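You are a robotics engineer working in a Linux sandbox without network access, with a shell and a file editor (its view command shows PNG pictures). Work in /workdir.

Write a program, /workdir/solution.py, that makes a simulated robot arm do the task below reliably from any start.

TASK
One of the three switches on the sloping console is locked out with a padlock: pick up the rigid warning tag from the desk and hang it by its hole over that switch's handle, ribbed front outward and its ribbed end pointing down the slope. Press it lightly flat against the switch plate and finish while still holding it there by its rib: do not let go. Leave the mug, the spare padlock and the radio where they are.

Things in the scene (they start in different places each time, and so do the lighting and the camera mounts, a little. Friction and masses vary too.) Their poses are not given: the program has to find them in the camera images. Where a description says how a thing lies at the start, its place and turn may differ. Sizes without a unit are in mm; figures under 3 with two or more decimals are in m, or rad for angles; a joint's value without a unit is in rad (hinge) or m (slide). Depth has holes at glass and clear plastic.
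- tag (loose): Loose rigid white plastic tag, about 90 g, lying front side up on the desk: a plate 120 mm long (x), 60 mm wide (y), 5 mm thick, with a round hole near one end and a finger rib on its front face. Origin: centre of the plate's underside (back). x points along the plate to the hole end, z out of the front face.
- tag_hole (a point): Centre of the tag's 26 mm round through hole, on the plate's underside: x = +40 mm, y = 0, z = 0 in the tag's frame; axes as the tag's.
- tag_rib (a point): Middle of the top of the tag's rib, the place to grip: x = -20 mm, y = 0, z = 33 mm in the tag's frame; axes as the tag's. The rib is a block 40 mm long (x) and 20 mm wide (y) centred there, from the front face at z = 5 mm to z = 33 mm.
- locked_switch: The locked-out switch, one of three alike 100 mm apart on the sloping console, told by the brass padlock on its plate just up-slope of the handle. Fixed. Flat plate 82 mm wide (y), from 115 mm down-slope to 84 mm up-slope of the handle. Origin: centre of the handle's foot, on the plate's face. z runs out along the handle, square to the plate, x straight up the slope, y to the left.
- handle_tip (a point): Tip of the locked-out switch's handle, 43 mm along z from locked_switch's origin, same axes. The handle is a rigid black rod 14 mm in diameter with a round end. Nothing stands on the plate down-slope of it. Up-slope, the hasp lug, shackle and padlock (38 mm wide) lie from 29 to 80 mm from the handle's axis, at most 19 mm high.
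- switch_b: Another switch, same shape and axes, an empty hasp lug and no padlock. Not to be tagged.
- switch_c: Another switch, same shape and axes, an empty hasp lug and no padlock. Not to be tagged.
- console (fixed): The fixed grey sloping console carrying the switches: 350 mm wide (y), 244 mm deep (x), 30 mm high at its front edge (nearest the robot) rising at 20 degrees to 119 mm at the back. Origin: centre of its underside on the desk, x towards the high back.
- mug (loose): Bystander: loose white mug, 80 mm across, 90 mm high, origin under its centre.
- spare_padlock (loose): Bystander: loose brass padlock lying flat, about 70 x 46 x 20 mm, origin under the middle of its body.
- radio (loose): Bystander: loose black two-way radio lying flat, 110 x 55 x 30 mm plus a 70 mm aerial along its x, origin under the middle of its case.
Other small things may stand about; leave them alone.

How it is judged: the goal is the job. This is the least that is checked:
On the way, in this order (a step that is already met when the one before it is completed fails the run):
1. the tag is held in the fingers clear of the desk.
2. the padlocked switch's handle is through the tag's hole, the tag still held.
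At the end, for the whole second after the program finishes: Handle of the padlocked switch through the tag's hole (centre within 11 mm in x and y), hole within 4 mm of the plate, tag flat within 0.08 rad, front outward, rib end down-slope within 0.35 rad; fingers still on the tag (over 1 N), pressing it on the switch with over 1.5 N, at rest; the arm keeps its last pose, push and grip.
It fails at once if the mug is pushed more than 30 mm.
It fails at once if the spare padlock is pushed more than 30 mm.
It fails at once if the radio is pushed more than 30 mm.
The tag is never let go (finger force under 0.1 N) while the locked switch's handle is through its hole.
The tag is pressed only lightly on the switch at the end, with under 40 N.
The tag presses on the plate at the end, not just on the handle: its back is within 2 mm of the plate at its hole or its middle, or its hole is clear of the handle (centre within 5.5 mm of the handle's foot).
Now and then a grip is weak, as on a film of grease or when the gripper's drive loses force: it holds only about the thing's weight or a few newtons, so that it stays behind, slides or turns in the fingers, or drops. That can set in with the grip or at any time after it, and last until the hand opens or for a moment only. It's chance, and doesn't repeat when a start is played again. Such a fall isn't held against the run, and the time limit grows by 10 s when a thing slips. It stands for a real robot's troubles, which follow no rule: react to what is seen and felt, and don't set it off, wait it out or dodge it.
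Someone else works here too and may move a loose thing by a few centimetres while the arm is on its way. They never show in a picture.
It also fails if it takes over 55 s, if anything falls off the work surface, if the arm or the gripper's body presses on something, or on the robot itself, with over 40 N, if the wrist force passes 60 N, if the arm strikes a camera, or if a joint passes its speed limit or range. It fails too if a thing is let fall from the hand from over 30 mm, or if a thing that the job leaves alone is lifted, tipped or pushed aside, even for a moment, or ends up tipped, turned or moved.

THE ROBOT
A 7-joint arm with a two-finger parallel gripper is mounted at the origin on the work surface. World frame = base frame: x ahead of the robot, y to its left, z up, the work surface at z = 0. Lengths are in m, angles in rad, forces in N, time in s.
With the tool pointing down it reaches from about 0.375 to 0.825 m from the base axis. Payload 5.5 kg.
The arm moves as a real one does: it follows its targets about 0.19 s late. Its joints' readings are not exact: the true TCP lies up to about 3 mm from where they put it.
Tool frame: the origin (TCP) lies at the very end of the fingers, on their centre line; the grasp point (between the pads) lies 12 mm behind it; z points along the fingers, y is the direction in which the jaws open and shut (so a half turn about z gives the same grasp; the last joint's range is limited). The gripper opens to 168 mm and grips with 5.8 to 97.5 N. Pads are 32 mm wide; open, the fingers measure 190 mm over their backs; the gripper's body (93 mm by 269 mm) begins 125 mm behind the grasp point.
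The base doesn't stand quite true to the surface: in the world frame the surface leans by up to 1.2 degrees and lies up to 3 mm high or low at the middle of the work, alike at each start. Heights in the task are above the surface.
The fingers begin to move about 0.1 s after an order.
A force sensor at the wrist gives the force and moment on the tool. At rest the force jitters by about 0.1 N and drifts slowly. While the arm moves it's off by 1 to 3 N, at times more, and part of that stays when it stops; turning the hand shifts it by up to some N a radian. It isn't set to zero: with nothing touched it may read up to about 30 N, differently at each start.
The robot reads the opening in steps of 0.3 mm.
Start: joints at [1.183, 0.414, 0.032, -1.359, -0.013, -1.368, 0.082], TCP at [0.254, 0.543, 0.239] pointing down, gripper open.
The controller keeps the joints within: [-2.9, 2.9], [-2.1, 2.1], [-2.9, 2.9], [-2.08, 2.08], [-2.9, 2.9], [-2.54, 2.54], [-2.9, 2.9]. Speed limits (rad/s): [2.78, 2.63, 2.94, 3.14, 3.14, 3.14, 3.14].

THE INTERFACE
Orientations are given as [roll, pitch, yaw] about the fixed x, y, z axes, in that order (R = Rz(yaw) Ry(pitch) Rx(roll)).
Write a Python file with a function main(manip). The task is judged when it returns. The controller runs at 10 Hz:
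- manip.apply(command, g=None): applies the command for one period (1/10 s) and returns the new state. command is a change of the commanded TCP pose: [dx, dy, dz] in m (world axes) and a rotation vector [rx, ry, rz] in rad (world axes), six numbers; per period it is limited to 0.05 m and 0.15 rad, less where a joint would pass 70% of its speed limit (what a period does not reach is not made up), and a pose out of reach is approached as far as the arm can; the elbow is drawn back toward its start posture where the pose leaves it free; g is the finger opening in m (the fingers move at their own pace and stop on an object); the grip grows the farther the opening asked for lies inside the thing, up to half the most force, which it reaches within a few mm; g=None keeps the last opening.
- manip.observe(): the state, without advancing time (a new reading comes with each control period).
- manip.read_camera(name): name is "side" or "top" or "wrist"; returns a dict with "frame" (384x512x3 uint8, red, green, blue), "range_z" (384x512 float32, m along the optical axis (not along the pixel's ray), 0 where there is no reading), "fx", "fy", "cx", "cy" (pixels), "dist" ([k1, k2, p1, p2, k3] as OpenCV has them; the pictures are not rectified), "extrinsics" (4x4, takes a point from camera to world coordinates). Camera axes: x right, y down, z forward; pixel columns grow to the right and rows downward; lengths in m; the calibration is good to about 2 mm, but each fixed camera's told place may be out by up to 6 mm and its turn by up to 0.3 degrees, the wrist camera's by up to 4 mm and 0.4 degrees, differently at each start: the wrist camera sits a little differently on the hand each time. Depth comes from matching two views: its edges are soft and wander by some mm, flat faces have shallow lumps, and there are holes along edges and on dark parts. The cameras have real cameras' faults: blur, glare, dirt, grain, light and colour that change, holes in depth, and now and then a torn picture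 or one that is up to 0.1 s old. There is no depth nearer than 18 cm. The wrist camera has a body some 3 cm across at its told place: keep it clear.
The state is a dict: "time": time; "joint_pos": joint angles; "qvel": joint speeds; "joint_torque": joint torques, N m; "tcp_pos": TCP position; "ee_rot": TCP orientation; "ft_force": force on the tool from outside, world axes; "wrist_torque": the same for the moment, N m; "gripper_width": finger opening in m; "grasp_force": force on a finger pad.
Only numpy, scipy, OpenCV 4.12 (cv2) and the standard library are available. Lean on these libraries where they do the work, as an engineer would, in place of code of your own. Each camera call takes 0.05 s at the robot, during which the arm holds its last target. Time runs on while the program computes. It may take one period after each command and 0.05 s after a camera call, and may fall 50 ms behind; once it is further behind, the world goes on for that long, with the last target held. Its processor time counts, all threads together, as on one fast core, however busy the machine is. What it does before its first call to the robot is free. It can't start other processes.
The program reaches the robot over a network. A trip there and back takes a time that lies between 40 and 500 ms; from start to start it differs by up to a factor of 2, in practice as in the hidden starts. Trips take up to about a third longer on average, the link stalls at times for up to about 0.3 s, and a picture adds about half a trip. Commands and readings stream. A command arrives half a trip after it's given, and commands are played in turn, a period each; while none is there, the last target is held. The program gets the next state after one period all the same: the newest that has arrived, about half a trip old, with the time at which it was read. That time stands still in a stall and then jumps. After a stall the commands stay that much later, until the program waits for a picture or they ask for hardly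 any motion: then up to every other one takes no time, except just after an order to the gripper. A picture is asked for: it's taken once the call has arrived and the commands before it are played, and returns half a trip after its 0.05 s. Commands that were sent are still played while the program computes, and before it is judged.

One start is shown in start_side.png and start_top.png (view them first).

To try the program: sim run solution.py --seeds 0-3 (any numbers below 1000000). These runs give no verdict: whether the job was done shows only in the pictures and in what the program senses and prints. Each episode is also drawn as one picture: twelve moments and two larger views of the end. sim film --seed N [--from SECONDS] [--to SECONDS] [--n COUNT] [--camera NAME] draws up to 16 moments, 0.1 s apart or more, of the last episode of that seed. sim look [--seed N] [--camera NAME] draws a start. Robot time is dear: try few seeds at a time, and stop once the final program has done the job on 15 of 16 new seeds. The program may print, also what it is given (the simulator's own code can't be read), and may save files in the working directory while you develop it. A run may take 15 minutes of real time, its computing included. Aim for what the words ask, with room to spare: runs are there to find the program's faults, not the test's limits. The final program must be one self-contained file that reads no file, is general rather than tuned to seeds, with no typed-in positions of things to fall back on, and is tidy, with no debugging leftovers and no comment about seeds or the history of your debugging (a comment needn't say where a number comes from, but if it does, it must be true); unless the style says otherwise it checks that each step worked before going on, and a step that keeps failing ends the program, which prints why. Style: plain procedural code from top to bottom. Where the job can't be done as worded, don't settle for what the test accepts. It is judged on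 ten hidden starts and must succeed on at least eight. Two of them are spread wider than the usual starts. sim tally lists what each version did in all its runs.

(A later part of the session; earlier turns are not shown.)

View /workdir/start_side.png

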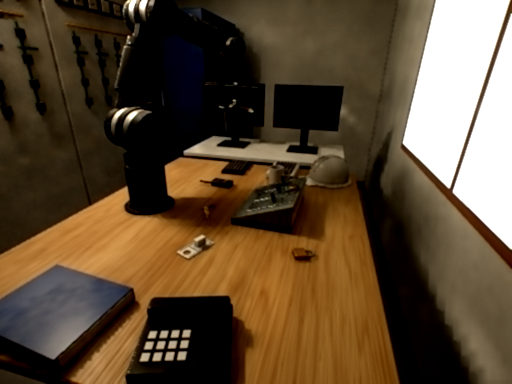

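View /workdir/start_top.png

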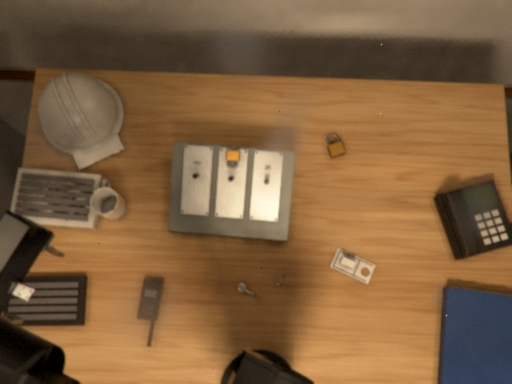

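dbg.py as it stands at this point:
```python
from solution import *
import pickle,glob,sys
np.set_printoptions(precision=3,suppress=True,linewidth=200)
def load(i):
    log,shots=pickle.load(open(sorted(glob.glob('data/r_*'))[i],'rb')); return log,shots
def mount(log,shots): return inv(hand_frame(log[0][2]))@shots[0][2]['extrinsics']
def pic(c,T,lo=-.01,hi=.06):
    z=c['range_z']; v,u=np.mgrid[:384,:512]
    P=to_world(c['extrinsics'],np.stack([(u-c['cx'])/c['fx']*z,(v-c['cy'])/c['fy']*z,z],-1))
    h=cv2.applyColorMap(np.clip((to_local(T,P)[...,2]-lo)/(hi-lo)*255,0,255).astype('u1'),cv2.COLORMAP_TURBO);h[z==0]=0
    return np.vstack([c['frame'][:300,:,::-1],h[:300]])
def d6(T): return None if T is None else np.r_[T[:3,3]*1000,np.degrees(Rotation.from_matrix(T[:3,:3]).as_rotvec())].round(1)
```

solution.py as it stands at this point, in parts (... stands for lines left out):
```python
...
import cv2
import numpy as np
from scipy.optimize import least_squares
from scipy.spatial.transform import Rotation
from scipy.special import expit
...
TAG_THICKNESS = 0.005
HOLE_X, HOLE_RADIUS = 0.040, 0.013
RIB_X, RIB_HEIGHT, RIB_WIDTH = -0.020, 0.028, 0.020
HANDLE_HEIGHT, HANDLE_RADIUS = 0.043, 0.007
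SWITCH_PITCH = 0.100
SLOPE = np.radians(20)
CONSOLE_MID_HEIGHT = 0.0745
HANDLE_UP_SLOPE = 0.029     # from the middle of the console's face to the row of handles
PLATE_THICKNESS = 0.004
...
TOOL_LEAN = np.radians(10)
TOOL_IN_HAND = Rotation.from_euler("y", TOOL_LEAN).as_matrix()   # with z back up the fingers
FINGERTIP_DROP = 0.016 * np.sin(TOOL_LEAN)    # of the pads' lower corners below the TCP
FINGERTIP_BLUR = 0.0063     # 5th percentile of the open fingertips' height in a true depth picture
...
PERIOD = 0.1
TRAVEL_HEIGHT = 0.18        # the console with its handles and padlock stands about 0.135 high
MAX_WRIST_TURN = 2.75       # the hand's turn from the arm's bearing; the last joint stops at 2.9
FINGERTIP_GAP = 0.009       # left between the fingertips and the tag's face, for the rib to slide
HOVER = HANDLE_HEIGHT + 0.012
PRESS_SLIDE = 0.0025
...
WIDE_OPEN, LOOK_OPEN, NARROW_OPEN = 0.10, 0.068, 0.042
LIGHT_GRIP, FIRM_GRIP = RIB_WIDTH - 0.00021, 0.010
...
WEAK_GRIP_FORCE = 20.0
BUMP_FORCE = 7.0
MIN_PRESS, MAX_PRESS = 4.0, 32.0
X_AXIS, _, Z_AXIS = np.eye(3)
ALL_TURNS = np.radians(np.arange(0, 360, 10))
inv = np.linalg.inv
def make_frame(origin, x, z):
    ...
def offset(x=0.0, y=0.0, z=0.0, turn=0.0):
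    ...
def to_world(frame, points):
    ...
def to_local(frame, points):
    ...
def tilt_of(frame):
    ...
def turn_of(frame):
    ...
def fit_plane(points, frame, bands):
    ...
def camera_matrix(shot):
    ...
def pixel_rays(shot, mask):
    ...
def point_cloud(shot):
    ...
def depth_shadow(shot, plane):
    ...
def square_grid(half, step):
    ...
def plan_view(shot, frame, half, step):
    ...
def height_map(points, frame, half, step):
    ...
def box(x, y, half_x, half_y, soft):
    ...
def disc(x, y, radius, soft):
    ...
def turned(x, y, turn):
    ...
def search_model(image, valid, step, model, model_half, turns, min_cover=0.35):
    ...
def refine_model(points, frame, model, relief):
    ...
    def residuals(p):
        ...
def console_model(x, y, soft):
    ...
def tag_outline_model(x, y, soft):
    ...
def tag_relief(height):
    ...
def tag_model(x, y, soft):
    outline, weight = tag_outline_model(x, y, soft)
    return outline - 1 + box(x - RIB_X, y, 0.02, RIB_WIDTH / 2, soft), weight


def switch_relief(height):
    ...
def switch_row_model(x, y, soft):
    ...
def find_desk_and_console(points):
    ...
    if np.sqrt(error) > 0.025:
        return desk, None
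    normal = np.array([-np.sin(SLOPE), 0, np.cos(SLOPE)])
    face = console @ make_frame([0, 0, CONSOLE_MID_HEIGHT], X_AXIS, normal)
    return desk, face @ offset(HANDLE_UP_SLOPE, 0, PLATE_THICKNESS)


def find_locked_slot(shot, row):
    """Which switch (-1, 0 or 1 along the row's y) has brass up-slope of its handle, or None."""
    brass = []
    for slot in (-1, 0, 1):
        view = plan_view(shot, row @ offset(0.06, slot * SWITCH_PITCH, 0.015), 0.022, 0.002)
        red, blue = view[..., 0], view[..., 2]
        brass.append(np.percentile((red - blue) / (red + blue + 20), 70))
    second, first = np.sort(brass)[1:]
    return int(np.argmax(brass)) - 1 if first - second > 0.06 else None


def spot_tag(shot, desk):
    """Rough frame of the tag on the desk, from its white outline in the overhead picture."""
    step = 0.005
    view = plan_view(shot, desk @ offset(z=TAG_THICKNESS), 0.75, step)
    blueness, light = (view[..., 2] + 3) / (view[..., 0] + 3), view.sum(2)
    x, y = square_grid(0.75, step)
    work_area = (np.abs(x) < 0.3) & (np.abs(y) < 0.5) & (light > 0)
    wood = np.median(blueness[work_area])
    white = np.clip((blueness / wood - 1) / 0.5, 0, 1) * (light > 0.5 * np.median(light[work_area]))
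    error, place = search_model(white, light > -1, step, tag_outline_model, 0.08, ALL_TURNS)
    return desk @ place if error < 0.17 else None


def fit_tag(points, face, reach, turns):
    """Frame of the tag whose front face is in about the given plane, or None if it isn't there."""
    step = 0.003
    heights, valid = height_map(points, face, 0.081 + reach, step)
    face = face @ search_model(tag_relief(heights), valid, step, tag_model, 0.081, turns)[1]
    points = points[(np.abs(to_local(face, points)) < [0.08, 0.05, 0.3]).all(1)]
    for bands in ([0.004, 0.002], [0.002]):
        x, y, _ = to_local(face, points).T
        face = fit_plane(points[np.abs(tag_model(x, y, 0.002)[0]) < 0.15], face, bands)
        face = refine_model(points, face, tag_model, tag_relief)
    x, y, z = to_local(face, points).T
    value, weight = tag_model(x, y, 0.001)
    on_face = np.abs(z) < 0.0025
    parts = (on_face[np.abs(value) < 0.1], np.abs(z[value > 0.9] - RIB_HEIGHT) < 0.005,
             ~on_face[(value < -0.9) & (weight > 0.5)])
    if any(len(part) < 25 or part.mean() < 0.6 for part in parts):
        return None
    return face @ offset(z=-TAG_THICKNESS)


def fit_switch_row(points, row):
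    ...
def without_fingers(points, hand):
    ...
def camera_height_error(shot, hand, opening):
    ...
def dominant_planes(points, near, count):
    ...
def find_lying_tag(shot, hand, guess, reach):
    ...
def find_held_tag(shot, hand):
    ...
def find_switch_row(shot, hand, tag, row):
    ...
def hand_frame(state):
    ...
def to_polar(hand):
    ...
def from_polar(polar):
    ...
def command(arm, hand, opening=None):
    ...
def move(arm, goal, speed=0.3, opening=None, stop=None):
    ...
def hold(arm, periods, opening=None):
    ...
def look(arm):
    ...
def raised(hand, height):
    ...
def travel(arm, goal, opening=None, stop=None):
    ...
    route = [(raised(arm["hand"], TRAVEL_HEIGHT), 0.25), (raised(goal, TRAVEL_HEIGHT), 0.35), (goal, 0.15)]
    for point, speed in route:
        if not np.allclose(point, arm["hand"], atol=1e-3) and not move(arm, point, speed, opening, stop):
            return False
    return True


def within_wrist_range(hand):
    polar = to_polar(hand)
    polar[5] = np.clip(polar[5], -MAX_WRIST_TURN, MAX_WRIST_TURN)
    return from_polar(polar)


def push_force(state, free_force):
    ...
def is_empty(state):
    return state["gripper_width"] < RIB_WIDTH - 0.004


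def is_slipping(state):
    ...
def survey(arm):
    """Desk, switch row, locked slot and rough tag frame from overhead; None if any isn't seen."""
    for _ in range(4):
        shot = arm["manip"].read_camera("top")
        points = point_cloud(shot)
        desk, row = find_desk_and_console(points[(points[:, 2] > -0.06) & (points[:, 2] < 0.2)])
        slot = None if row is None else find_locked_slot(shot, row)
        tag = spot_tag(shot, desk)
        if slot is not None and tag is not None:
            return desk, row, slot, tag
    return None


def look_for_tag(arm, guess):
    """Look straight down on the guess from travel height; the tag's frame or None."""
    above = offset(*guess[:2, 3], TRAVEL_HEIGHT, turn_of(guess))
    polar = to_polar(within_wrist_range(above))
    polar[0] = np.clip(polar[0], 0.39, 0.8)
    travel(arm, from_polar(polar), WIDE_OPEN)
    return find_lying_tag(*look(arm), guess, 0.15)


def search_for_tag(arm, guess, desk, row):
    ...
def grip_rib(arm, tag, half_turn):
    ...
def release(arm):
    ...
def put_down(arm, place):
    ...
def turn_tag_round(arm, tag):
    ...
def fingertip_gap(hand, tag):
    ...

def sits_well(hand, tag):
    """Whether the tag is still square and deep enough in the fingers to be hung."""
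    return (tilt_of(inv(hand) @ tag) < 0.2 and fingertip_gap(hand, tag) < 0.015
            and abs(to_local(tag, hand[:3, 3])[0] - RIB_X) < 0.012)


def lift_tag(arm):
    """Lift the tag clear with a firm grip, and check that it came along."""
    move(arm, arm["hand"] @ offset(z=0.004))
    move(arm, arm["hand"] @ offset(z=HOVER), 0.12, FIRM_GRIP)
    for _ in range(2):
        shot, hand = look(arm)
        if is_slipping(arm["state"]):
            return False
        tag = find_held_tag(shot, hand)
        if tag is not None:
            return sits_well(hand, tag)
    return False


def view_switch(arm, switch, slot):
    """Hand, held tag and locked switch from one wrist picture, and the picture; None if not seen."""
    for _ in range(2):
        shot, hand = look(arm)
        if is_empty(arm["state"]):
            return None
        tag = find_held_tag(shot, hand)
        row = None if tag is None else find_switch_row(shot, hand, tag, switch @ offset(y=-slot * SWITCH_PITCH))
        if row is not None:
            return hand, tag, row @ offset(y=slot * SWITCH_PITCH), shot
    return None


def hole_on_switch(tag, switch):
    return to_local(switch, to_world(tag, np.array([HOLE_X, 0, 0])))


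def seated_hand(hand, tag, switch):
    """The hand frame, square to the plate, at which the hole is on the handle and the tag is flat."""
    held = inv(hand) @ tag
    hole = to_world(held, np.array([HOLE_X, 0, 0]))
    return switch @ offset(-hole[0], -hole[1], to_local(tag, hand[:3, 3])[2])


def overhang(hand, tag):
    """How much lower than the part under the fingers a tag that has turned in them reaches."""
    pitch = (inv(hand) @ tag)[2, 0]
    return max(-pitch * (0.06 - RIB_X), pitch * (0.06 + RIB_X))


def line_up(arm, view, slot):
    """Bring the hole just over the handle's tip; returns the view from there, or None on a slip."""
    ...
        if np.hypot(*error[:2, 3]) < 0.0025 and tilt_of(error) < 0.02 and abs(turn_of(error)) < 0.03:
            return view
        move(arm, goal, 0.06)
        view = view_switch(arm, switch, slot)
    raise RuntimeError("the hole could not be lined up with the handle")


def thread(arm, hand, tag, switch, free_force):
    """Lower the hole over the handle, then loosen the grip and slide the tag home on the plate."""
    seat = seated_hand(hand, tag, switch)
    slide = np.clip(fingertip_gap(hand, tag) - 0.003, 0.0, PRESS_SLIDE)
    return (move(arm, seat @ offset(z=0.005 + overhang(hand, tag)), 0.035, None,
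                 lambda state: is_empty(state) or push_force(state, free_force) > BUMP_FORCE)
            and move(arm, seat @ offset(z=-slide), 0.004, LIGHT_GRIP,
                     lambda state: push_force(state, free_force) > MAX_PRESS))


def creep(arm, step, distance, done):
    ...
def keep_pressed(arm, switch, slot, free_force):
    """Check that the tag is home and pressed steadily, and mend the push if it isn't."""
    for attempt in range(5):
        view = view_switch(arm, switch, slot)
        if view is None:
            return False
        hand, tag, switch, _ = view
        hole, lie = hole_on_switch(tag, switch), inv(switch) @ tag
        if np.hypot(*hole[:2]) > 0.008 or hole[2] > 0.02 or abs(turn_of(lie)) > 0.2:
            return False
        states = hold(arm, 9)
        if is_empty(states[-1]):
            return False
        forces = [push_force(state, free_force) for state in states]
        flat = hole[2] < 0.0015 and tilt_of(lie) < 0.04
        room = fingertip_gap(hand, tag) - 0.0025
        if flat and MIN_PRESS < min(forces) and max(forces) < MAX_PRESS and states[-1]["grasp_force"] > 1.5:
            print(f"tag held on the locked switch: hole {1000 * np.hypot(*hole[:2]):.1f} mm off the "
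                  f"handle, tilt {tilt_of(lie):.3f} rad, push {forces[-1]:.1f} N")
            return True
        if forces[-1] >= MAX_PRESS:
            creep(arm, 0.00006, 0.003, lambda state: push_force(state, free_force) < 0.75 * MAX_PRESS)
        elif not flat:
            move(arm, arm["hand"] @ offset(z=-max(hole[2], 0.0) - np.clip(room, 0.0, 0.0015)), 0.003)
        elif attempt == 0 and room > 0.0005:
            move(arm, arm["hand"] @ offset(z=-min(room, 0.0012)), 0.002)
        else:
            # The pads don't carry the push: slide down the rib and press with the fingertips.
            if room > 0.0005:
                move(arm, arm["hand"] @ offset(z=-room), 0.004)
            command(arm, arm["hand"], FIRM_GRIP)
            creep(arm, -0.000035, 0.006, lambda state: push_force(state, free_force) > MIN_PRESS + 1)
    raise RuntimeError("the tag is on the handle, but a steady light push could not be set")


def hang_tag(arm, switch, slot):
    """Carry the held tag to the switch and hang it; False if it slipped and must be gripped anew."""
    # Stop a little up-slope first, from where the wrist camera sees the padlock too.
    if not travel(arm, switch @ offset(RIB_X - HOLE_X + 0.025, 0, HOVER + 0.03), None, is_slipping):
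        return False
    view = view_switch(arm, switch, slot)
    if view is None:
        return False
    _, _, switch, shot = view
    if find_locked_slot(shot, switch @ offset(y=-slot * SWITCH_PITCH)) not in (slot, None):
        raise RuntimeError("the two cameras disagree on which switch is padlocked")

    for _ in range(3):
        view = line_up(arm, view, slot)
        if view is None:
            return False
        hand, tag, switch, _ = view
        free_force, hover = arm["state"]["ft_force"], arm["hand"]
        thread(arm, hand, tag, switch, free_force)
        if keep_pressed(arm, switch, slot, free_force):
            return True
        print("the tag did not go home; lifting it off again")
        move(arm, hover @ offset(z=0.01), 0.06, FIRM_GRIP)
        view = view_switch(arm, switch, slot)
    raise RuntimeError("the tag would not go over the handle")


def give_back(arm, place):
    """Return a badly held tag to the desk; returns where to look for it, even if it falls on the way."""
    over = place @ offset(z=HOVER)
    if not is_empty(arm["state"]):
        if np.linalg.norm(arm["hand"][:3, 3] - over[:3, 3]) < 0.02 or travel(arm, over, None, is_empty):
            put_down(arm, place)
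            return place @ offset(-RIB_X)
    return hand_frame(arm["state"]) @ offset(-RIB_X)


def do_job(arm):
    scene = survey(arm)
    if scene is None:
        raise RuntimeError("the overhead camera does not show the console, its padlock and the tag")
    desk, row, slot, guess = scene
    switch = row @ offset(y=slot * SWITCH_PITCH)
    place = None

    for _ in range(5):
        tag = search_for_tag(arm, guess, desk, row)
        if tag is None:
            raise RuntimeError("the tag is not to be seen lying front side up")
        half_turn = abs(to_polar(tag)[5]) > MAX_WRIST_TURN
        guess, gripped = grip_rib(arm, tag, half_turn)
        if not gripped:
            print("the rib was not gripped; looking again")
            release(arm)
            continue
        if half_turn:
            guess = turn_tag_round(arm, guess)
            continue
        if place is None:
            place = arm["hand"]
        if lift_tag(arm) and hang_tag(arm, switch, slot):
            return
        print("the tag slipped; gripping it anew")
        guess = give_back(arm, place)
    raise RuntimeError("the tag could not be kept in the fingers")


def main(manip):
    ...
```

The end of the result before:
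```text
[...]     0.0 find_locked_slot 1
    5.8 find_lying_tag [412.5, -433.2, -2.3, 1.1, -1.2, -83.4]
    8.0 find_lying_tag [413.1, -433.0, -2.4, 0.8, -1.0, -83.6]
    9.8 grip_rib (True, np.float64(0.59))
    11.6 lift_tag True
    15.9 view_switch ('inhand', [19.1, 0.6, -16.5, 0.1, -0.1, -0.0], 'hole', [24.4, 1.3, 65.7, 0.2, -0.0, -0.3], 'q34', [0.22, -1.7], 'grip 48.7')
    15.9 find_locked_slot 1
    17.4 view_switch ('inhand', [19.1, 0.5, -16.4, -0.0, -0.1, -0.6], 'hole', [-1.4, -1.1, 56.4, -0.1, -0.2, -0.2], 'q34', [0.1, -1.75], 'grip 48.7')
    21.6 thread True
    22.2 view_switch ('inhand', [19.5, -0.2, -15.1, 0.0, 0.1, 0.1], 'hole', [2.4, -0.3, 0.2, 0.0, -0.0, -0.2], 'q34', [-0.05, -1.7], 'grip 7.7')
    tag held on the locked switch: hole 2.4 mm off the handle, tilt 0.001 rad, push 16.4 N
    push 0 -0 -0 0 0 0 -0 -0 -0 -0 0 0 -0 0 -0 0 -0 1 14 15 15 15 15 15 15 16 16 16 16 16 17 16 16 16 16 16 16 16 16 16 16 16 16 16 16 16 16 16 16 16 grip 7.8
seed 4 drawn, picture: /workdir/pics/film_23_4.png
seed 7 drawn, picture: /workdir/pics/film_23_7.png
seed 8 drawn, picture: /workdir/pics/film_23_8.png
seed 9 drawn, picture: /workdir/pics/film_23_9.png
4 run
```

```bash
cd /workdir; python3 - <<'E'
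s=open('solution.py').read()
a=s.index("def seated_hand"); b=s.index("def overhang")
s=s[:a]+'''def seated_hand(hand, tag, switch):
    """The hand frame, square to the plate, at which the hole is on the handle and the tag is flat."""
    hole = to_local(hand, to_world(tag, np.array([HOLE_X, 0, 0])))
    # A tag that has turned in the fingers swings back about the pads as it is pressed flat:
    # aim midway between where its hole is now and where it will be then.
    pads = to_local(tag, to_world(hand, np.array([0, 0, 0.008])))
    return switch @ offset(-(hole[0] + HOLE_X - pads[0]) / 2, -hole[1], to_local(tag, hand[:3, 3])[2])


'''+s[b:]
open('solution.py','w').write(s)
E
cat > inj_drop.py <<'E'

_ap=_M.apply
def _apply(s,c,g=None):
    if g is not None: s.g=g
    st=s.log[-1][2] if s.log else None
    if st and not getattr(s,'k',0) and st['grasp_force']>30 and st['tcp_pos'][2]>.15 and st['tcp_pos'][1]>YDROP: s.k=1; print('INJECT',s.t)
    if 0<getattr(s,'k',0)<4: s.k+=1; g=.0205 if s.k<4 else s.g
    return _ap(s,c,g)
_M.apply=_apply
E
cat > inj_weak.py <<'E'

_ap=_M.apply; _th=thread; _on=[]
def thread(*a): _on.append(1); return _th(*a)
def _apply(s,c,g=None):
    if _on and g is not None: g=.01997
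    return _ap(s,c,g)
_M.apply=_apply
E
cat > inj_turn.py <<'E'

_dj=do_job
def do_job(arm):
    desk,row,slot,guess=survey(arm); tag=look_for_tag(arm,guess); tag,ok=grip_rib(arm,tag,True)
    t=to_polar(tag)[5]; hand=tag@offset(turn=np.sign(t)*3.1-t)@inv(tag)@arm['hand']
    move(arm,arm['hand']@offset(z=.025),.1,FIRM_GRIP); move(arm,hand@offset(z=.025)); put_down(arm,hand)
    g=globals(); g['survey']=lambda a:(desk,row,slot,hand@offset(.02,0,-.017,np.pi)); _dj(arm)
E
(cat solution.py wrap.py inj_drop.py; echo "YDROP=-.3") > d1.py; cat solution.py wrap.py inj_weak.py > d2.py;  cat solution.py wrap.py inj_turn.py > d3.py
sim run d1.py --seeds 5; sim run d2.py --seeds 4; sim run d3.py --seeds 5
```

```text
seed 5: ran (35.09 s, 0.98 s of it while the program computed)
  peaks (forces smoothed over 0.04 s; joint_speed as a share of its limit): {'wrist_N': 16.14, 'joint_speed': 0.37}
  printed:
    0.0 camera_height_error -2.0
    0.0 find_locked_slot 0
    5.1 find_lying_tag [448.0, -398.1, -2.3, -0.5, -0.8, 70.6]
    7.3 find_lying_tag [448.3, -397.9, -2.7, -0.6, -0.6, 70.6]
    9.2 grip_rib (True, np.float64(-1.73))
    11.2 lift_tag True
    INJECT 13.0417
    the tag slipped; gripping it anew
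    15.0 find_lying_tag [615.8, -114.4, 0.6, 0.1, -0.8, 15.8]
    17.4 find_lying_tag [616.2, -114.4, 0.3, -0.2, -0.8, 15.8]
    19.3 grip_rib (True, np.float64(-0.32))
    21.2 lift_tag True
    24.5 view_switch ('inhand', [18.3, 1.4, -17.0, 0.1, 0.1, -0.2], 'hole', [18.5, -1.2, 66.6, 0.4, -0.2, -0.0], 'q34', [-0.08, -1.74], 'grip 48.7')
    24.5 find_locked_slot 0
    26.1 view_switch ('inhand', [19.0, 1.3, -17.1, -0.1, 0.1, -0.7], 'hole', [1.1, -0.6, 55.6, -0.1, 0.0, -0.9], 'q34', [-0.1, -1.78], 'grip 48.7')
    30.3 thread True
    31.1 view_switch ('inhand', [19.2, 0.3, -15.5, -0.0, 0.2, -0.3], 'hole', [1.1, -0.4, 0.2, -0.0, 0.1, -0.2], 'q34', [-0.13, -1.78], 'grip 7.8')
    tag held on the locked switch: hole 1.2 mm off the handle, tilt 0.002 rad, push 16.4 N
    push -0 -1 -0 0 0 0 0 -0 -0 -0 -0 0 -0 -0 0 -0 0 0 15 16 15 15 15 15 15 15 16 16 16 16 16 16 16 17 16 17 17 16 17 17 16 17 17 17 17 17 17 17 17 16 grip 7.8
seed 5 drawn, picture: /workdir/pics/film_24_5.png
1 run
seed 4: ran (37.72 s, 1.03 s of it while the program computed)
  peaks (forces smoothed over 0.04 s; joint_speed as a share of its limit): {'wrist_N': 13.17, 'joint_speed': 0.23}
  printed:
    0.0 camera_height_error -4.3
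    0.0 find_locked_slot 1
    4.9 find_lying_tag [596.9, -304.0, -0.5, 1.0, -0.7, -75.5]
    7.1 find_lying_tag [597.2, -304.6, -0.3, 1.1, -0.8, -75.4]
    9.0 grip_rib (True, np.float64(0.8))
    10.9 lift_tag True
    14.5 view_switch ('inhand', [19.6, 2.1, -15.6, -0.0, 0.1, 0.5], 'hole', [11.7, -1.4, 69.5, -0.0, -0.1, 0.0], 'q34', [0.14, -1.78], 'grip 48.7')
    14.5 find_locked_slot 1
    16.0 view_switch ('inhand', [19.5, 1.7, -15.7, 0.1, 0.0, 0.8], 'hole', [-2.1, -0.8, 54.9, -0.0, 0.1, 1.0], 'q34', [0.05, -1.79], 'grip 48.7')
    20.1 thread True
    20.8 view_switch ('inhand', [20.2, 1.7, -13.1, -0.2, 0.3, 0.1], 'hole', [1.4, -0.5, 0.2, -0.2, 0.2, -0.2], 'q34', [-0.08, -1.75], 'grip 1.4')
    23.5 view_switch ('inhand', [20.0, 1.7, -11.9, -0.1, 0.3, 0.6], 'hole', [1.2, -0.2, 0.2, -0.1, 0.2, 0.4], 'q34', [-0.1, -1.75], 'grip 1.4')
    31.5 view_switch ('inhand', [19.8, 1.8, -8.6, -0.1, 0.1, 0.1], 'hole', [1.2, -0.3, 0.3, -0.1, 0.1, -0.2], 'q34', [-0.12, -1.74], 'grip 3.0')
    33.7 view_switch ('inhand', [19.8, 1.7, -8.6, -0.0, 0.2, 0.3], 'hole', [1.1, -0.2, 0.3, -0.0, 0.1, 0.2], 'q34', [-0.12, -1.74], 'grip 2.8')
    tag held on the locked switch: hole 1.1 mm off the handle, tilt 0.002 rad, push 6.4 N
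    push 4 5 5 6 6 7 5 5 2 2 2 2 2 2 2 2 1 1 1 4 6 6 7 6 6 6 6 6 6 6 6 6 6 6 6 6 6 6 6 6 6 6 6 6 6 6 6 6 6 6 grip 3.0
seed 4 drawn, picture: /workdir/pics/film_25_4.png
1 run
seed 5: stopped at 55.00 s: out of time (55.0 s, 0.91 s of it while the program computed)
  peaks (forces smoothed over 0.04 s; joint_speed as a share of its limit): {'wrist_N': 15.6, 'joint_speed': 0.5}
  printed:
    0.0 camera_height_error -2.0
    0.0 find_locked_slot 0
    5.0 find_lying_tag [448.2, -398.1, -2.3, -0.3, -0.5, 70.8]
    9.8 find_lying_tag [448.4, -401.2, -2.6, -0.7, -1.0, 70.3]
    11.7 grip_rib (True, np.float64(0.98))
    21.9 find_lying_tag [445.8, -398.8, -2.3, -1.2, -0.2, 136.0]
    26.4 find_lying_tag [449.5, -400.9, -2.5, -1.1, -0.9, 135.5]
    28.3 grip_rib (True, np.float64(0.08))
    38.2 find_lying_tag [448.0, -397.9, -2.4, -0.7, -0.6, 103.9]
    40.4 find_lying_tag [448.2, -397.6, -2.8, -0.9, -0.4, 104.1]
    42.3 grip_rib (True, np.float64(-2.31))
    44.2 lift_tag True
    48.5 view_switch ('inhand', [17.7, 1.3, -16.9, -0.1, 0.2, -0.5], 'hole', [16.6, -1.0, 65.8, 0.3, -0.0, -0.2], 'q34', [-0.21, -1.71], 'grip 48.7')
    48.5 find_locked_slot 0
    50.1 view_switch ('inhand', [18.2, 1.1, -17.0, -0.0, 0.1, -0.3], 'hole', [0.6, 1.2, 55.5, -0.0, 0.1, -0.4], 'q34', [-0.19, -1.75], 'grip 48.7')
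    54.3 thread True
seed 5 drawn, picture: /workdir/pics/film_26_5.png
1 run
```

```bash
cd /workdir; python3 - <<'E'
s=open('solution.py').read()
def rep(a,b):
    global s
    assert s.count(a)==1,(s.count(a),a); s=s.replace(a,b)
rep('''    outline, weight = tag_outline_model(x, y, soft)
    return outline - 1 + box(x - RIB_X, y, 0.02, RIB_WIDTH / 2, soft), weight''','''    rib = box(x - RIB_X, y, 0.02, RIB_WIDTH / 2, soft)
    return tag_outline_model(x, y, soft)[0] - 1 + rib, box(x, y, 0.07, 0.04, soft)''')
rep('''    return state["gripper_width"] < RIB_WIDTH - 0.004''','''    return state["gripper_width"] < RIB_WIDTH - 0.004 or state["grasp_force"] < 0.2''')
rep('''    polar = to_polar(within_wrist_range(above))
''','''    polar = to_polar(above @ offset(turn=np.pi) if faces_base(above) else above)
''')
rep('''def within_wrist_range(hand):''','''def faces_base(frame):
    """Whether the frame's x points so nearly at the base that the wrist can't turn to it."""
    return abs(to_polar(frame)[5]) > MAX_WRIST_TURN


def within_wrist_range(hand):''')
rep("half_turn = abs(to_polar(tag)[5]) > MAX_WRIST_TURN","half_turn = faces_base(tag)")
rep('''        if slot is not None and tag is not None:
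''','''        if slot is not None and tag is not None and slot == find_locked_slot(arm["manip"].read_camera("top"), row):
''')
a=s.index("def lift_tag"); b=s.index("def view_switch")
s=s[:a]+'''def holds_well(arm):
    """Whether the tag is felt in a firm grip and seen to sit well in it."""
    for _ in range(2):
        shot, hand = look(arm)
        if is_slipping(arm["state"]):
            return False
        tag = find_held_tag(shot, hand)
        if tag is not None:
            return sits_well(hand, tag)
    return False


def lift_tag(arm):
    """Lift the tag clear, tightening the grip once it is off the surface; True if it came along."""
    move(arm, arm["hand"] @ offset(z=0.004))
    move(arm, arm["hand"] @ offset(z=HOVER), 0.12, FIRM_GRIP)
    return holds_well(arm)


'''+s[b:]
a=s.index("    return (move(arm, seat @ offset(z=0.005"); b=s.index("def creep")
s=s[:a]+'''    low = overhang(hand, tag)
    for height, speed, opening, limit in ((low + 0.012, 0.035, FIRM_GRIP, BUMP_FORCE),
                                          (low + 0.003, 0.02, LIGHT_GRIP, MAX_PRESS),
                                          (-slide, 0.004, LIGHT_GRIP, MAX_PRESS)):
        if not move(arm, seat @ offset(z=height), speed, opening,
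                    lambda state: is_empty(state) or push_force(state, free_force) > limit):
            return False
    return True


'''+s[b:]
rep('''        thread(arm, hand, tag, switch, free_force)
        if keep_pressed(arm, switch, slot, free_force):
            return True
''','''        if thread(arm, hand, tag, switch, free_force) and keep_pressed(arm, switch, slot, free_force):
            return True
''')
rep("> MIN_PRESS + 1)","> MIN_PRESS + 3)")
rep('''    if not travel(arm, switch @ offset(RIB_X - HOLE_X + 0.025, 0, HOVER + 0.03), None, is_slipping):
        return False
''','''    while not travel(arm, switch @ offset(RIB_X - HOLE_X + 0.025, 0, HOVER + 0.03), None, is_slipping):
        if not holds_well(arm):
            return False
''')
rep('''        if np.linalg.norm(arm["hand"][:3, 3] - over[:3, 3]) < 0.02 or travel(arm, over, None, is_empty):
''','''        near = np.linalg.norm(arm["hand"][:3, 3] - over[:3, 3]) < 0.02
        if near or travel(arm, over, None, is_empty):
''')
rep("def spot_tag(shot, desk):","def spot_tag(shot, desk):")
open('solution.py','w').write(s)
E
for s in $(seq 100 135); do sim look --seed $s --camera top; done | awk '{print $2}' > looks.txt
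cat > t6.py <<'E'
from dbg import *
import solution as S
log,shots=load(-2); ref=shots[1][2]
ims=[]; sm=S.search_model
def spy(*a,**k):
    r=sm(*a,**k); spy.e=r[0]; im=a[0].copy(); c=im.shape[0]//2; i,j=(r[1][:2,3]/a[2]).astype(int)+c; im[max(0,j-14):j+14,max(0,i-14):i+14]=0; spy.e2=sm(im,*a[1:],**k)[0]; return r
S.search_model=spy
for f in open('looks.txt').read().split():
    im=cv2.imread(f); c=dict(ref,frame=im[...,::-1].copy()); T=spot_tag(c,offset(.5))
    if T is not None:
        p=to_local(c['extrinsics'],to_world(T,np.array([[0,0,0],[.1,0,0]]))); uv=(p[:,:2]/p[:,2:]*c['fx']+[c['cx'],c['cy']]).astype(int); cv2.line(im,tuple(map(int,uv[0])),tuple(map(int,uv[1])),(0,0,255),2)
    cv2.putText(im,'%.3f %.3f'%(spy.e,spy.e2),(120,60),0,1,(0,255,0),2); ims.append(cv2.resize(im[30:350],(336,210),interpolation=cv2.INTER_AREA))
cv2.imwrite('m.png',np.vstack([np.hstack(ims[i:i+6]) for i in range(0,36,6)]))
E
python3 t6.py
```

View /workdir/m.png

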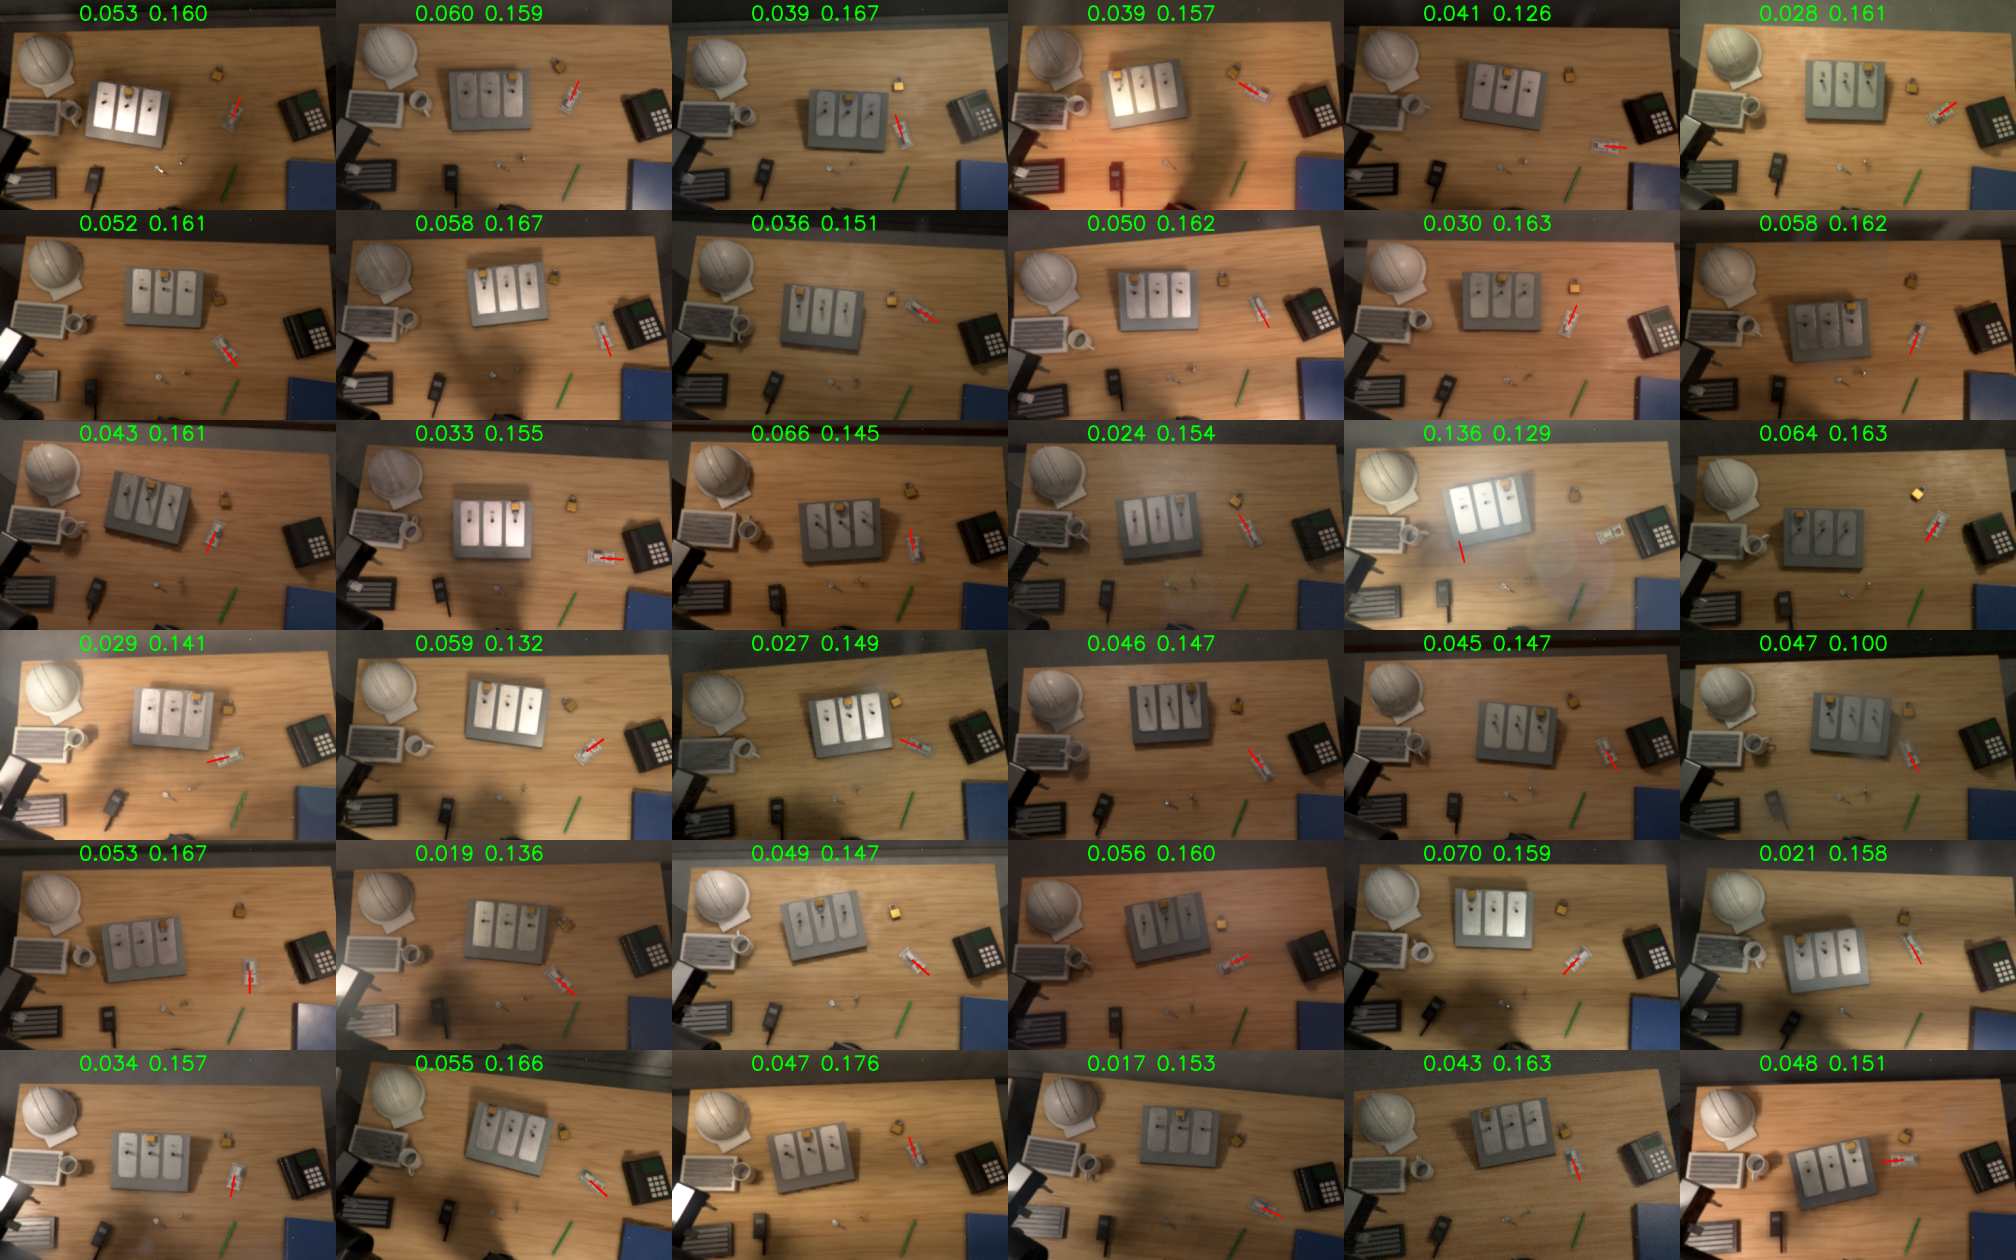

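```bash
cd /workdir; cat > probe3.py <<'E'
import pickle,time
def main(manip):
    c=manip.read_camera('top'); pickle.dump(c,open('/workdir/data/t_%d.pkl'%int(time.time()*1e6),'wb'))
E
sim run probe3.py --seeds 116,123,118,115 | grep -c ran
python3 - <<'E'
s=open('solution.py').read()
a=s.index("def find_locked_slot"); b=s.index("def fit_tag")
s=s[:a]+'''def find_locked_slot(shot, row):
    """Which switch (-1, 0 or 1 along the row's y) has a raised brass thing up-slope, or None."""
    points, scores = point_cloud(shot), []
    for slot in (-1, 0, 1):
        spot = row @ offset(0.06, slot * SWITCH_PITCH)
        view = plan_view(shot, spot @ offset(z=0.015), 0.022, 0.002)
        red, blue = view[..., 0], view[..., 2]
        brass = np.percentile((red - blue) / (red + blue + 20), 70)
        x, y, z = to_local(spot, points).T
        heights = z[(np.abs(x) < 0.018) & (np.abs(y) < 0.018) & (np.abs(z) < 0.03)]
        height = np.percentile(heights, 70) if len(heights) > 10 else 0.0
        scores.append(brass / 0.3 + height / 0.02)
    find_locked_slot.dbg=np.round(scores,2)
    second, first = np.sort(scores)[1:]
    return int(np.argmax(scores)) - 1 if first - second > 0.3 else None


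def spot_tag(shot, desk):
    """Rough frame of the tag on the desk, from its white outline in the overhead picture, or None."""
    half, step = 0.75, 0.005
    heights, valid = height_map(point_cloud(shot), desk, half, step)
    valid = valid.astype(float)
    level = (np.abs(cv2.blur(heights * valid, (5, 5))) < 0.025 * cv2.blur(valid, (5, 5)))
    view = plan_view(shot, desk @ offset(z=TAG_THICKNESS), half, step)
    blueness = np.clip(128 * (view[..., 2] + 3) / (view[..., 0] + 3), 1, 255).astype(np.uint8)
    whiter = blueness / cv2.medianBlur(np.where(level, blueness, np.uint8(np.median(blueness[level]))), 31) - 1
    # Glare lowers the contrast between white and wood, so try several.
    for contrast in (0.5, 0.25, 0.12):
        error, place = search_model(np.clip(whiter / contrast, 0, 1), level, step, tag_outline_model,
                                    0.08, ALL_TURNS, min_cover=0.75)
        spot_tag.dbg=(contrast,round(error,3))
        if error < 0.11:
            return desk @ place
    return None


'''+s[b:]
open('solution.py','w').write(s)
E
cat > t7.py <<'E'
from dbg import *
import solution as S,time
C=[pickle.load(open(f,'rb')) for f in sorted(glob.glob('data/t_*'))]+[load(i)[1][1][2] for i in range(-17,-3)]
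sm=S.search_model
def spy(*a,**k):
    r=sm(*a,**k)
    if a[3] is tag_outline_model:
        v=a[1].copy(); c=v.shape[0]//2; i,j=(r[1][:2,3]/a[2]).astype(int)+c; v[max(0,j-14):j+14,max(0,i-14):i+14]=0; spy.e.append((round(r[0],3),round(sm(a[0],v,*a[2:],**k)[0],3)))
    else: spy.c=round(r[0]**.5,4)
    return r
S.search_model=spy
for c in C:
    spy.e=[];P=point_cloud(c); desk,row=find_desk_and_console(P[(P[:,2]>-.06)&(P[:,2]<.2)]); print(spy.c,find_locked_slot(c,row),find_locked_slot.dbg,d6(spot_tag(c,desk)),spy.e)
E
python3 t7.py
```

```text
4
0.0116 -1 [1.74 0.54 0.46] [ 504.9 -315.     4.3   -0.4   -1.2   20. ] [(0.037, 0.152)]
0.0107 -1 [1.53 0.25 0.1 ] [ 495.  -425.     2.3    0.6   -0.9  -70. ] [(0.093, 0.146)]
0.0114 -1 [2.24 0.57 0.58] [ 439.9 -235.     4.7   -1.1   -0.6  110. ] [(0.033, 0.113)]
0.0112 1 [0.4  0.33 2.17] [ 474.9 -260.     2.8    1.8   -0.2 -160. ] [(0.06, 0.149)]
0.0104 0 [0.65 2.47 0.54] [ 550.  -255.     3.     0.4   -1.3  -40. ] [(0.066, 0.157)]
0.0099 0 [0.29 1.69 0.44] [ 594.9 -250.     3.9    1.    -0.8 -100. ] [(0.048, 0.121)]
0.0107 1 [0.3  0.16 2.1 ] [ 440.1 -455.    -5.8    0.1   -1.1   10. ] [(0.034, 0.157)]
0.0114 -1 [2.45 0.5  0.22] [ 570.  -385.    -1.    -0.7   -1.    50. ] [(0.037, 0.141)]
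0.0114 -1 [2.45 0.5  0.22] [ 570.  -385.    -1.    -0.7   -1.    50. ] [(0.037, 0.141)]
0.0109 0 [0.59 2.3  0.58] [ 555.1 -335.    -3.     0.2   -1.2  -50. ] [(0.038, 0.153)]
0.0117 0 [0.11 1.53 0.22] [ 445.1 -400.    -3.2   -0.7   -1.    70. ] [(0.024, 0.135)]
0.0112 1 [0.6  0.67 2.2 ] [ 590.  -305.    -0.6    0.6   -1.   -80. ] [(0.053, 0.16)]
0.0116 -1 [2.56 0.38 0.5 ] [ 455.  -190.    -0.1    0.4   -1.3  -40. ] [(0.05, 0.147)]
0.0107 0 [0.27 2.34 0.34] [ 560.  -240.     3.4    1.    -0.9 -100. ] [(0.032, 0.161)]
0.0116 -1 [2.56 0.38 0.5 ] [ 455.  -190.    -0.1    0.4   -1.3  -40. ] [(0.05, 0.147)]
0.0112 1 [0.6  0.67 2.2 ] [ 590.  -305.    -0.6    0.6   -1.   -80. ] [(0.053, 0.16)]
0.0108 1 [0.42 0.36 2.1 ] [ 440.  -420.    -0.7    0.8   -1.1  -80. ] [(0.031, 0.15)]
0.0107 0 [0.27 2.34 0.34] [ 560.  -240.     3.4    1.    -0.9 -100. ] [(0.032, 0.161)]
```

```bash
cd /workdir; python3 - <<'E'
s=open('solution.py').read()
s=s.replace("    find_locked_slot.dbg=np.round(scores,2)\n","")
a=s.index("    level = (np.abs(cv2.blur"); b=s.index("def fit_tag")
s=s[:a]+'''    level = np.abs(cv2.blur(heights * valid, (5, 5))) < 0.025 * cv2.blur(valid, (5, 5))
    if not level.any():
        return None
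    view = plan_view(shot, desk @ offset(z=TAG_THICKNESS), half, step)
    blueness = np.clip(128 * (view[..., 2] + 3) / (view[..., 0] + 3), 1, 255).astype(np.uint8)
    wood = cv2.medianBlur(np.where(level, blueness, np.uint8(np.median(blueness[level]))), 31)
    # Glare lowers the contrast between white and wood, so try a low one too.
    fits = [search_model(np.clip((blueness / wood - 1) / contrast, 0, 1), level, step,
                         tag_outline_model, 0.08, ALL_TURNS, min_cover=0.75) for contrast in (0.5, 0.2)]
    error, place = min(fits, key=lambda fit: fit[0])
    return desk @ place if error < 0.13 else None


'''+s[b:]
open('solution.py','w').write(s)
E
sed -i 's/find_locked_slot.dbg,//' t7.py; python3 t7.py
cat solution.py wrap.py > dev.py; sim run dev.py --seeds 116,115,118,107
(cat solution.py wrap.py inj_drop.py; echo "YDROP=-.02") > d1.py; sim run d1.py --seeds 5,9
```

```text
0.0116 -1 [ 504.9 -315.     4.3   -0.4   -1.2   20. ] [(0.037, 0.152), (0.106, 0.153)]
0.0107 -1 [ 495.  -425.     2.3    0.6   -0.9  -70. ] [(0.093, 0.146), (0.044, 0.123)]
0.0114 -1 [ 439.9 -235.     4.7   -1.1   -0.6  110. ] [(0.033, 0.113), (0.098, 0.118)]
0.0112 1 [ 474.9 -260.     2.8    1.8   -0.2 -160. ] [(0.06, 0.149), (0.102, 0.116)]
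0.0104 0 [ 550.  -255.     3.     0.4   -1.3  -40. ] [(0.066, 0.157), (0.149, 0.158)]
0.0099 0 [ 594.9 -250.     3.9    1.    -0.8 -100. ] [(0.048, 0.121), (0.129, 0.132)]
0.0107 1 [ 440.1 -455.    -5.8    0.1   -1.1   10. ] [(0.034, 0.157), (0.113, 0.163)]
0.0114 -1 [ 570.  -385.    -1.    -0.7   -1.    50. ] [(0.037, 0.141), (0.109, 0.146)]
0.0114 -1 [ 570.  -385.    -1.    -0.7   -1.    50. ] [(0.037, 0.141), (0.109, 0.146)]
0.0109 0 [ 555.1 -335.    -3.     0.2   -1.2  -50. ] [(0.038, 0.153), (0.115, 0.153)]
0.0117 0 [ 445.1 -400.    -3.2   -0.7   -1.    70. ] [(0.024, 0.135), (0.11, 0.156)]
0.0112 1 [ 590.  -305.    -0.6    0.6   -1.   -80. ] [(0.053, 0.16), (0.128, 0.168)]
0.0116 -1 [ 455.  -190.    -0.1    0.4   -1.3  -40. ] [(0.05, 0.147), (0.115, 0.153)]
0.0107 0 [ 560.  -240.     3.4    1.    -0.9 -100. ] [(0.032, 0.161), (0.104, 0.148)]
0.0116 -1 [ 455.  -190.    -0.1    0.4   -1.3  -40. ] [(0.05, 0.147), (0.115, 0.153)]
0.0112 1 [ 590.  -305.    -0.6    0.6   -1.   -80. ] [(0.053, 0.16), (0.128, 0.168)]
0.0108 1 [ 440.  -420.    -0.7    0.8   -1.1  -80. ] [(0.031, 0.15), (0.112, 0.148)]
0.0107 0 [ 560.  -240.     3.4    1.    -0.9 -100. ] [(0.032, 0.161), (0.104, 0.148)]
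seed 116: ran (27.8 s, 0.89 s of it while the program computed)
  peaks (forces smoothed over 0.04 s; joint_speed as a share of its limit): {'wrist_N': 18.27, 'joint_speed': 0.2}
  printed:
    0.0 camera_height_error -2.0
    0.0 find_locked_slot -1
    0.0 find_locked_slot -1
    6.3 find_lying_tag [502.9, -433.6, -0.7, 0.5, -1.0, -71.3]
    8.5 find_lying_tag [503.4, -433.7, -0.9, 0.6, -1.0, -71.6]
    10.3 grip_rib (True, np.float64(0.54))
    12.1 lift_tag True
    16.8 view_switch ('inhand', [18.4, 4.4, -19.0, -0.1, 1.7, -0.4], 'hole', [13.6, 8.1, 67.8, -0.1, 1.7, -1.5], 'q34', [0.11, -1.81], 'grip 48.7')
    16.8 find_locked_slot -1
    18.3 view_switch ('inhand', [18.6, 4.5, -18.8, -0.1, 1.9, -0.5], 'hole', [-0.9, 0.3, 55.7, -0.1, 1.9, -0.5], 'q34', [0.04, -1.83], 'grip 48.7')
    23.2 thread True
    23.9 view_switch ('inhand', [19.9, 3.7, -16.6, 0.1, 0.2, -0.3], 'hole', [2.5, -0.3, 0.2, 0.1, 0.2, 0.1], 'q34', [-0.07, -1.8], 'grip 7.7')
    tag held on the locked switch: hole 2.5 mm off the handle, tilt 0.003 rad, push 18.2 N
    push 0 -0 -0 -0 0 -0 0 -1 -0 0 0 2 2 3 2 2 2 16 17 17 17 17 17 17 17 18 18 18 18 18 19 18 18 19 18 19 19 19 18 19 19 18 19 19 18 19 19 19 18 19 grip 7.7
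seed 115: ran (25.92 s, 0.95 s of it while the program computed)
  peaks (forces smoothed over 0.04 s; joint_speed as a share of its limit): {'wrist_N': 16.87, 'joint_speed': 0.26}
  printed:
    0.0 camera_height_error -4.6
    0.0 find_locked_slot -1
    0.0 find_locked_slot -1
    5.3 find_lying_tag [507.2, -315.1, -2.0, 0.2, -1.0, 25.8]
    7.5 find_lying_tag [506.9, -315.5, -1.9, 0.1, -1.1, 25.9]
    9.4 grip_rib (True, np.float64(-0.83))
    11.3 lift_tag True
    14.7 view_switch ('inhand', [17.9, 2.7, -19.2, 0.1, 1.7, -0.1], 'hole', [15.0, 2.7, 69.8, -0.3, 1.6, -1.4], 'q34', [-0.09, -1.96], 'grip 48.8')
    14.7 find_locked_slot -1
    16.3 view_switch ('inhand', [17.9, 2.8, -19.1, 0.1, 1.8, -0.2], 'hole', [0.6, 0.1, 56.2, 0.1, 1.8, -0.1], 'q34', [-0.13, -1.99], 'grip 48.8')
    21.2 thread True
    21.9 view_switch ('inhand', [19.2, 1.8, -16.8, -0.1, 0.2, 0.1], 'hole', [1.8, -0.2, 0.1, -0.2, 0.2, 0.2], 'q34', [-0.16, -2.0], 'grip 7.7')
    tag held on the locked switch: hole 1.8 mm off the handle, tilt 0.004 rad, push 17.5 N
    push 0 0 -0 0 0 0 0 0 0 0 0 0 2 2 2 2 2 2 16 16 16 16 16 16 16 16 18 18 18 18 18 18 18 17 18 18 18 18 18 17 18 18 18 18 16 18 18 17 17 18 grip 7.7
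seed 118: ran (24.6 s, 1.05 s of it while the program computed)
  peaks (forces smoothed over 0.04 s; joint_speed as a share of its limit): {'wrist_N': 18.57, 'joint_speed': 0.42}; upsets: ['tag was moved 15 mm at 3.5 s']
  printed:
    0.0 camera_height_error -3.8
    0.0 find_locked_slot -1
    0.0 find_locked_slot -1
    4.5 find_lying_tag [422.2, -232.4, -2.7, -1.2, -0.1, 108.1]
    6.6 find_lying_tag [422.3, -231.4, -2.5, -1.1, -0.3, 108.0]
    8.4 grip_rib (True, np.float64(-2.19))
    10.2 lift_tag True
    14.1 view_switch ('inhand', [18.6, 3.5, -17.4, -0.1, 0.2, -0.2], 'hole', [20.0, -0.3, 72.6, 0.0, -0.1, -0.4], 'q34', [-0.32, -1.73], 'grip 48.7')
    14.1 find_locked_slot -1
    15.7 view_switch ('inhand', [18.8, 3.6, -17.4, -0.0, 0.3, -0.8], 'hole', [0.2, 0.0, 55.8, -0.1, 0.3, -0.8], 'q34', [-0.26, -1.8], 'grip 48.7')
    20.1 thread True
    20.7 view_switch ('inhand', [19.2, 2.6, -15.0, -0.0, 0.3, -0.1], 'hole', [1.0, -0.1, 0.2, 0.0, 0.1, -0.0], 'q34', [-0.16, -1.83], 'grip 7.8')
    tag held on the locked switch: hole 1.0 mm off the handle, tilt 0.003 rad, push 16.9 N
    push -0 0 -0 -0 -0 -0 -0 -0 -0 -0 0 -0 0 -0 -0 -0 16 16 16 16 16 16 16 16 17 16 18 18 18 17 17 16 16 16 17 17 17 17 17 17 18 18 18 18 19 17 17 17 17 17 grip 7.9
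seed 107: ran (26.32 s, 0.94 s of it while the program computed)
  peaks (forces smoothed over 0.04 s; joint_speed as a share of its limit): {'wrist_N': 18.84, 'joint_speed': 0.27}
  printed:
    0.0 camera_height_error -3.0
    0.0 find_locked_slot 1
    0.0 find_locked_slot 1
    5.4 find_lying_tag [453.7, -456.5, -2.1, 1.4, -1.1, -165.0]
    7.5 find_lying_tag [454.4, -456.1, -1.9, 1.6, -0.7, -165.0]
    9.3 grip_rib (True, np.float64(1.91))
    11.1 lift_tag True
    16.0 view_switch ('inhand', [18.1, 1.5, -15.6, 0.1, 0.1, 0.6], 'hole', [17.1, -6.3, 57.5, -1.1, -0.1, -1.6], 'q34', [0.26, -1.83], 'grip 48.7')
    16.0 find_locked_slot 1
    17.4 view_switch ('inhand', [18.5, 1.4, -15.5, -0.0, 0.2, 0.2], 'hole', [-1.3, -0.6, 56.3, -0.1, 0.2, 0.4], 'q34', [0.14, -1.84], 'grip 48.7')
    21.8 thread True
    22.4 view_switch ('inhand', [19.0, 0.9, -13.9, 0.0, 0.3, 0.4], 'hole', [1.5, -0.2, 0.1, 0.0, 0.2, 0.2], 'q34', [-0.06, -1.79], 'grip 8.6')
    tag held on the locked switch: hole 1.6 mm off the handle, tilt 0.004 rad, push 18.8 N
    push -0 -0 -1 -1 -1 -0 -0 -0 -0 -0 -1 -0 -0 -0 -0 -0 -0 13 17 17 17 17 17 16 18 19 18 17 18 19 17 18 18 19 19 18 18 19 17 17 18 17 19 18 18 18 18 18 17 17 grip 8.7
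seed 107 drawn, picture: /workdir/pics/film_34_107.png
seed 115 drawn, picture: /workdir/pics/film_34_115.png
seed 116 drawn, picture: /workdir/pics/film_34_116.png
seed 118 drawn, picture: /workdir/pics/film_34_118.png
4 run
seed 5: ran (23.13 s, 1.75 s of it while the program computed)
  peaks (forces smoothed over 0.04 s; joint_speed as a share of its limit): {'wrist_N': 15.42, 'joint_speed': 0.4}
  printed:
    0.0 camera_height_error -2.0
    0.0 find_locked_slot 0
    0.0 find_locked_slot 0
    5.5 find_lying_tag [448.2, -398.1, -2.4, -0.7, -0.6, 70.6]
    7.7 find_lying_tag [448.3, -397.8, -2.7, -0.6, -0.7, 70.6]
    9.6 grip_rib (True, np.float64(-1.73))
    11.5 lift_tag True
    INJECT 14.2333
    the tag slipped; gripping it anew
    17.3 find_lying_tag None
    19.7 find_lying_tag None
    giving up: the tag is not to be seen lying front side up
seed 9: ran (29.7 s, 2.23 s of it while the program computed)
  peaks (forces smoothed over 0.04 s; joint_speed as a share of its limit): {'wrist_N': 13.54, 'joint_speed': 0.38}; upsets: ['tag was moved 22 mm at 4.6 s']
  printed:
    0.0 camera_height_error -0.1
    0.0 find_locked_slot 1
    0.0 find_locked_slot 1
    6.1 find_lying_tag [412.5, -433.4, -2.4, 1.4, -1.2, -83.6]
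    8.3 find_lying_tag [413.1, -433.0, -2.4, 0.8, -1.0, -83.6]
    10.1 grip_rib (True, np.float64(0.59))
    11.9 lift_tag True
    INJECT 14.6417
    the tag slipped; gripping it anew
    17.8 find_lying_tag None
    22.2 find_lying_tag None
    26.4 find_lying_tag None
    giving up: the tag is not to be seen lying front side up
seed 5 drawn, picture: /workdir/pics/film_36_5.png
seed 9 drawn, picture: /workdir/pics/film_36_9.png
2 run
```

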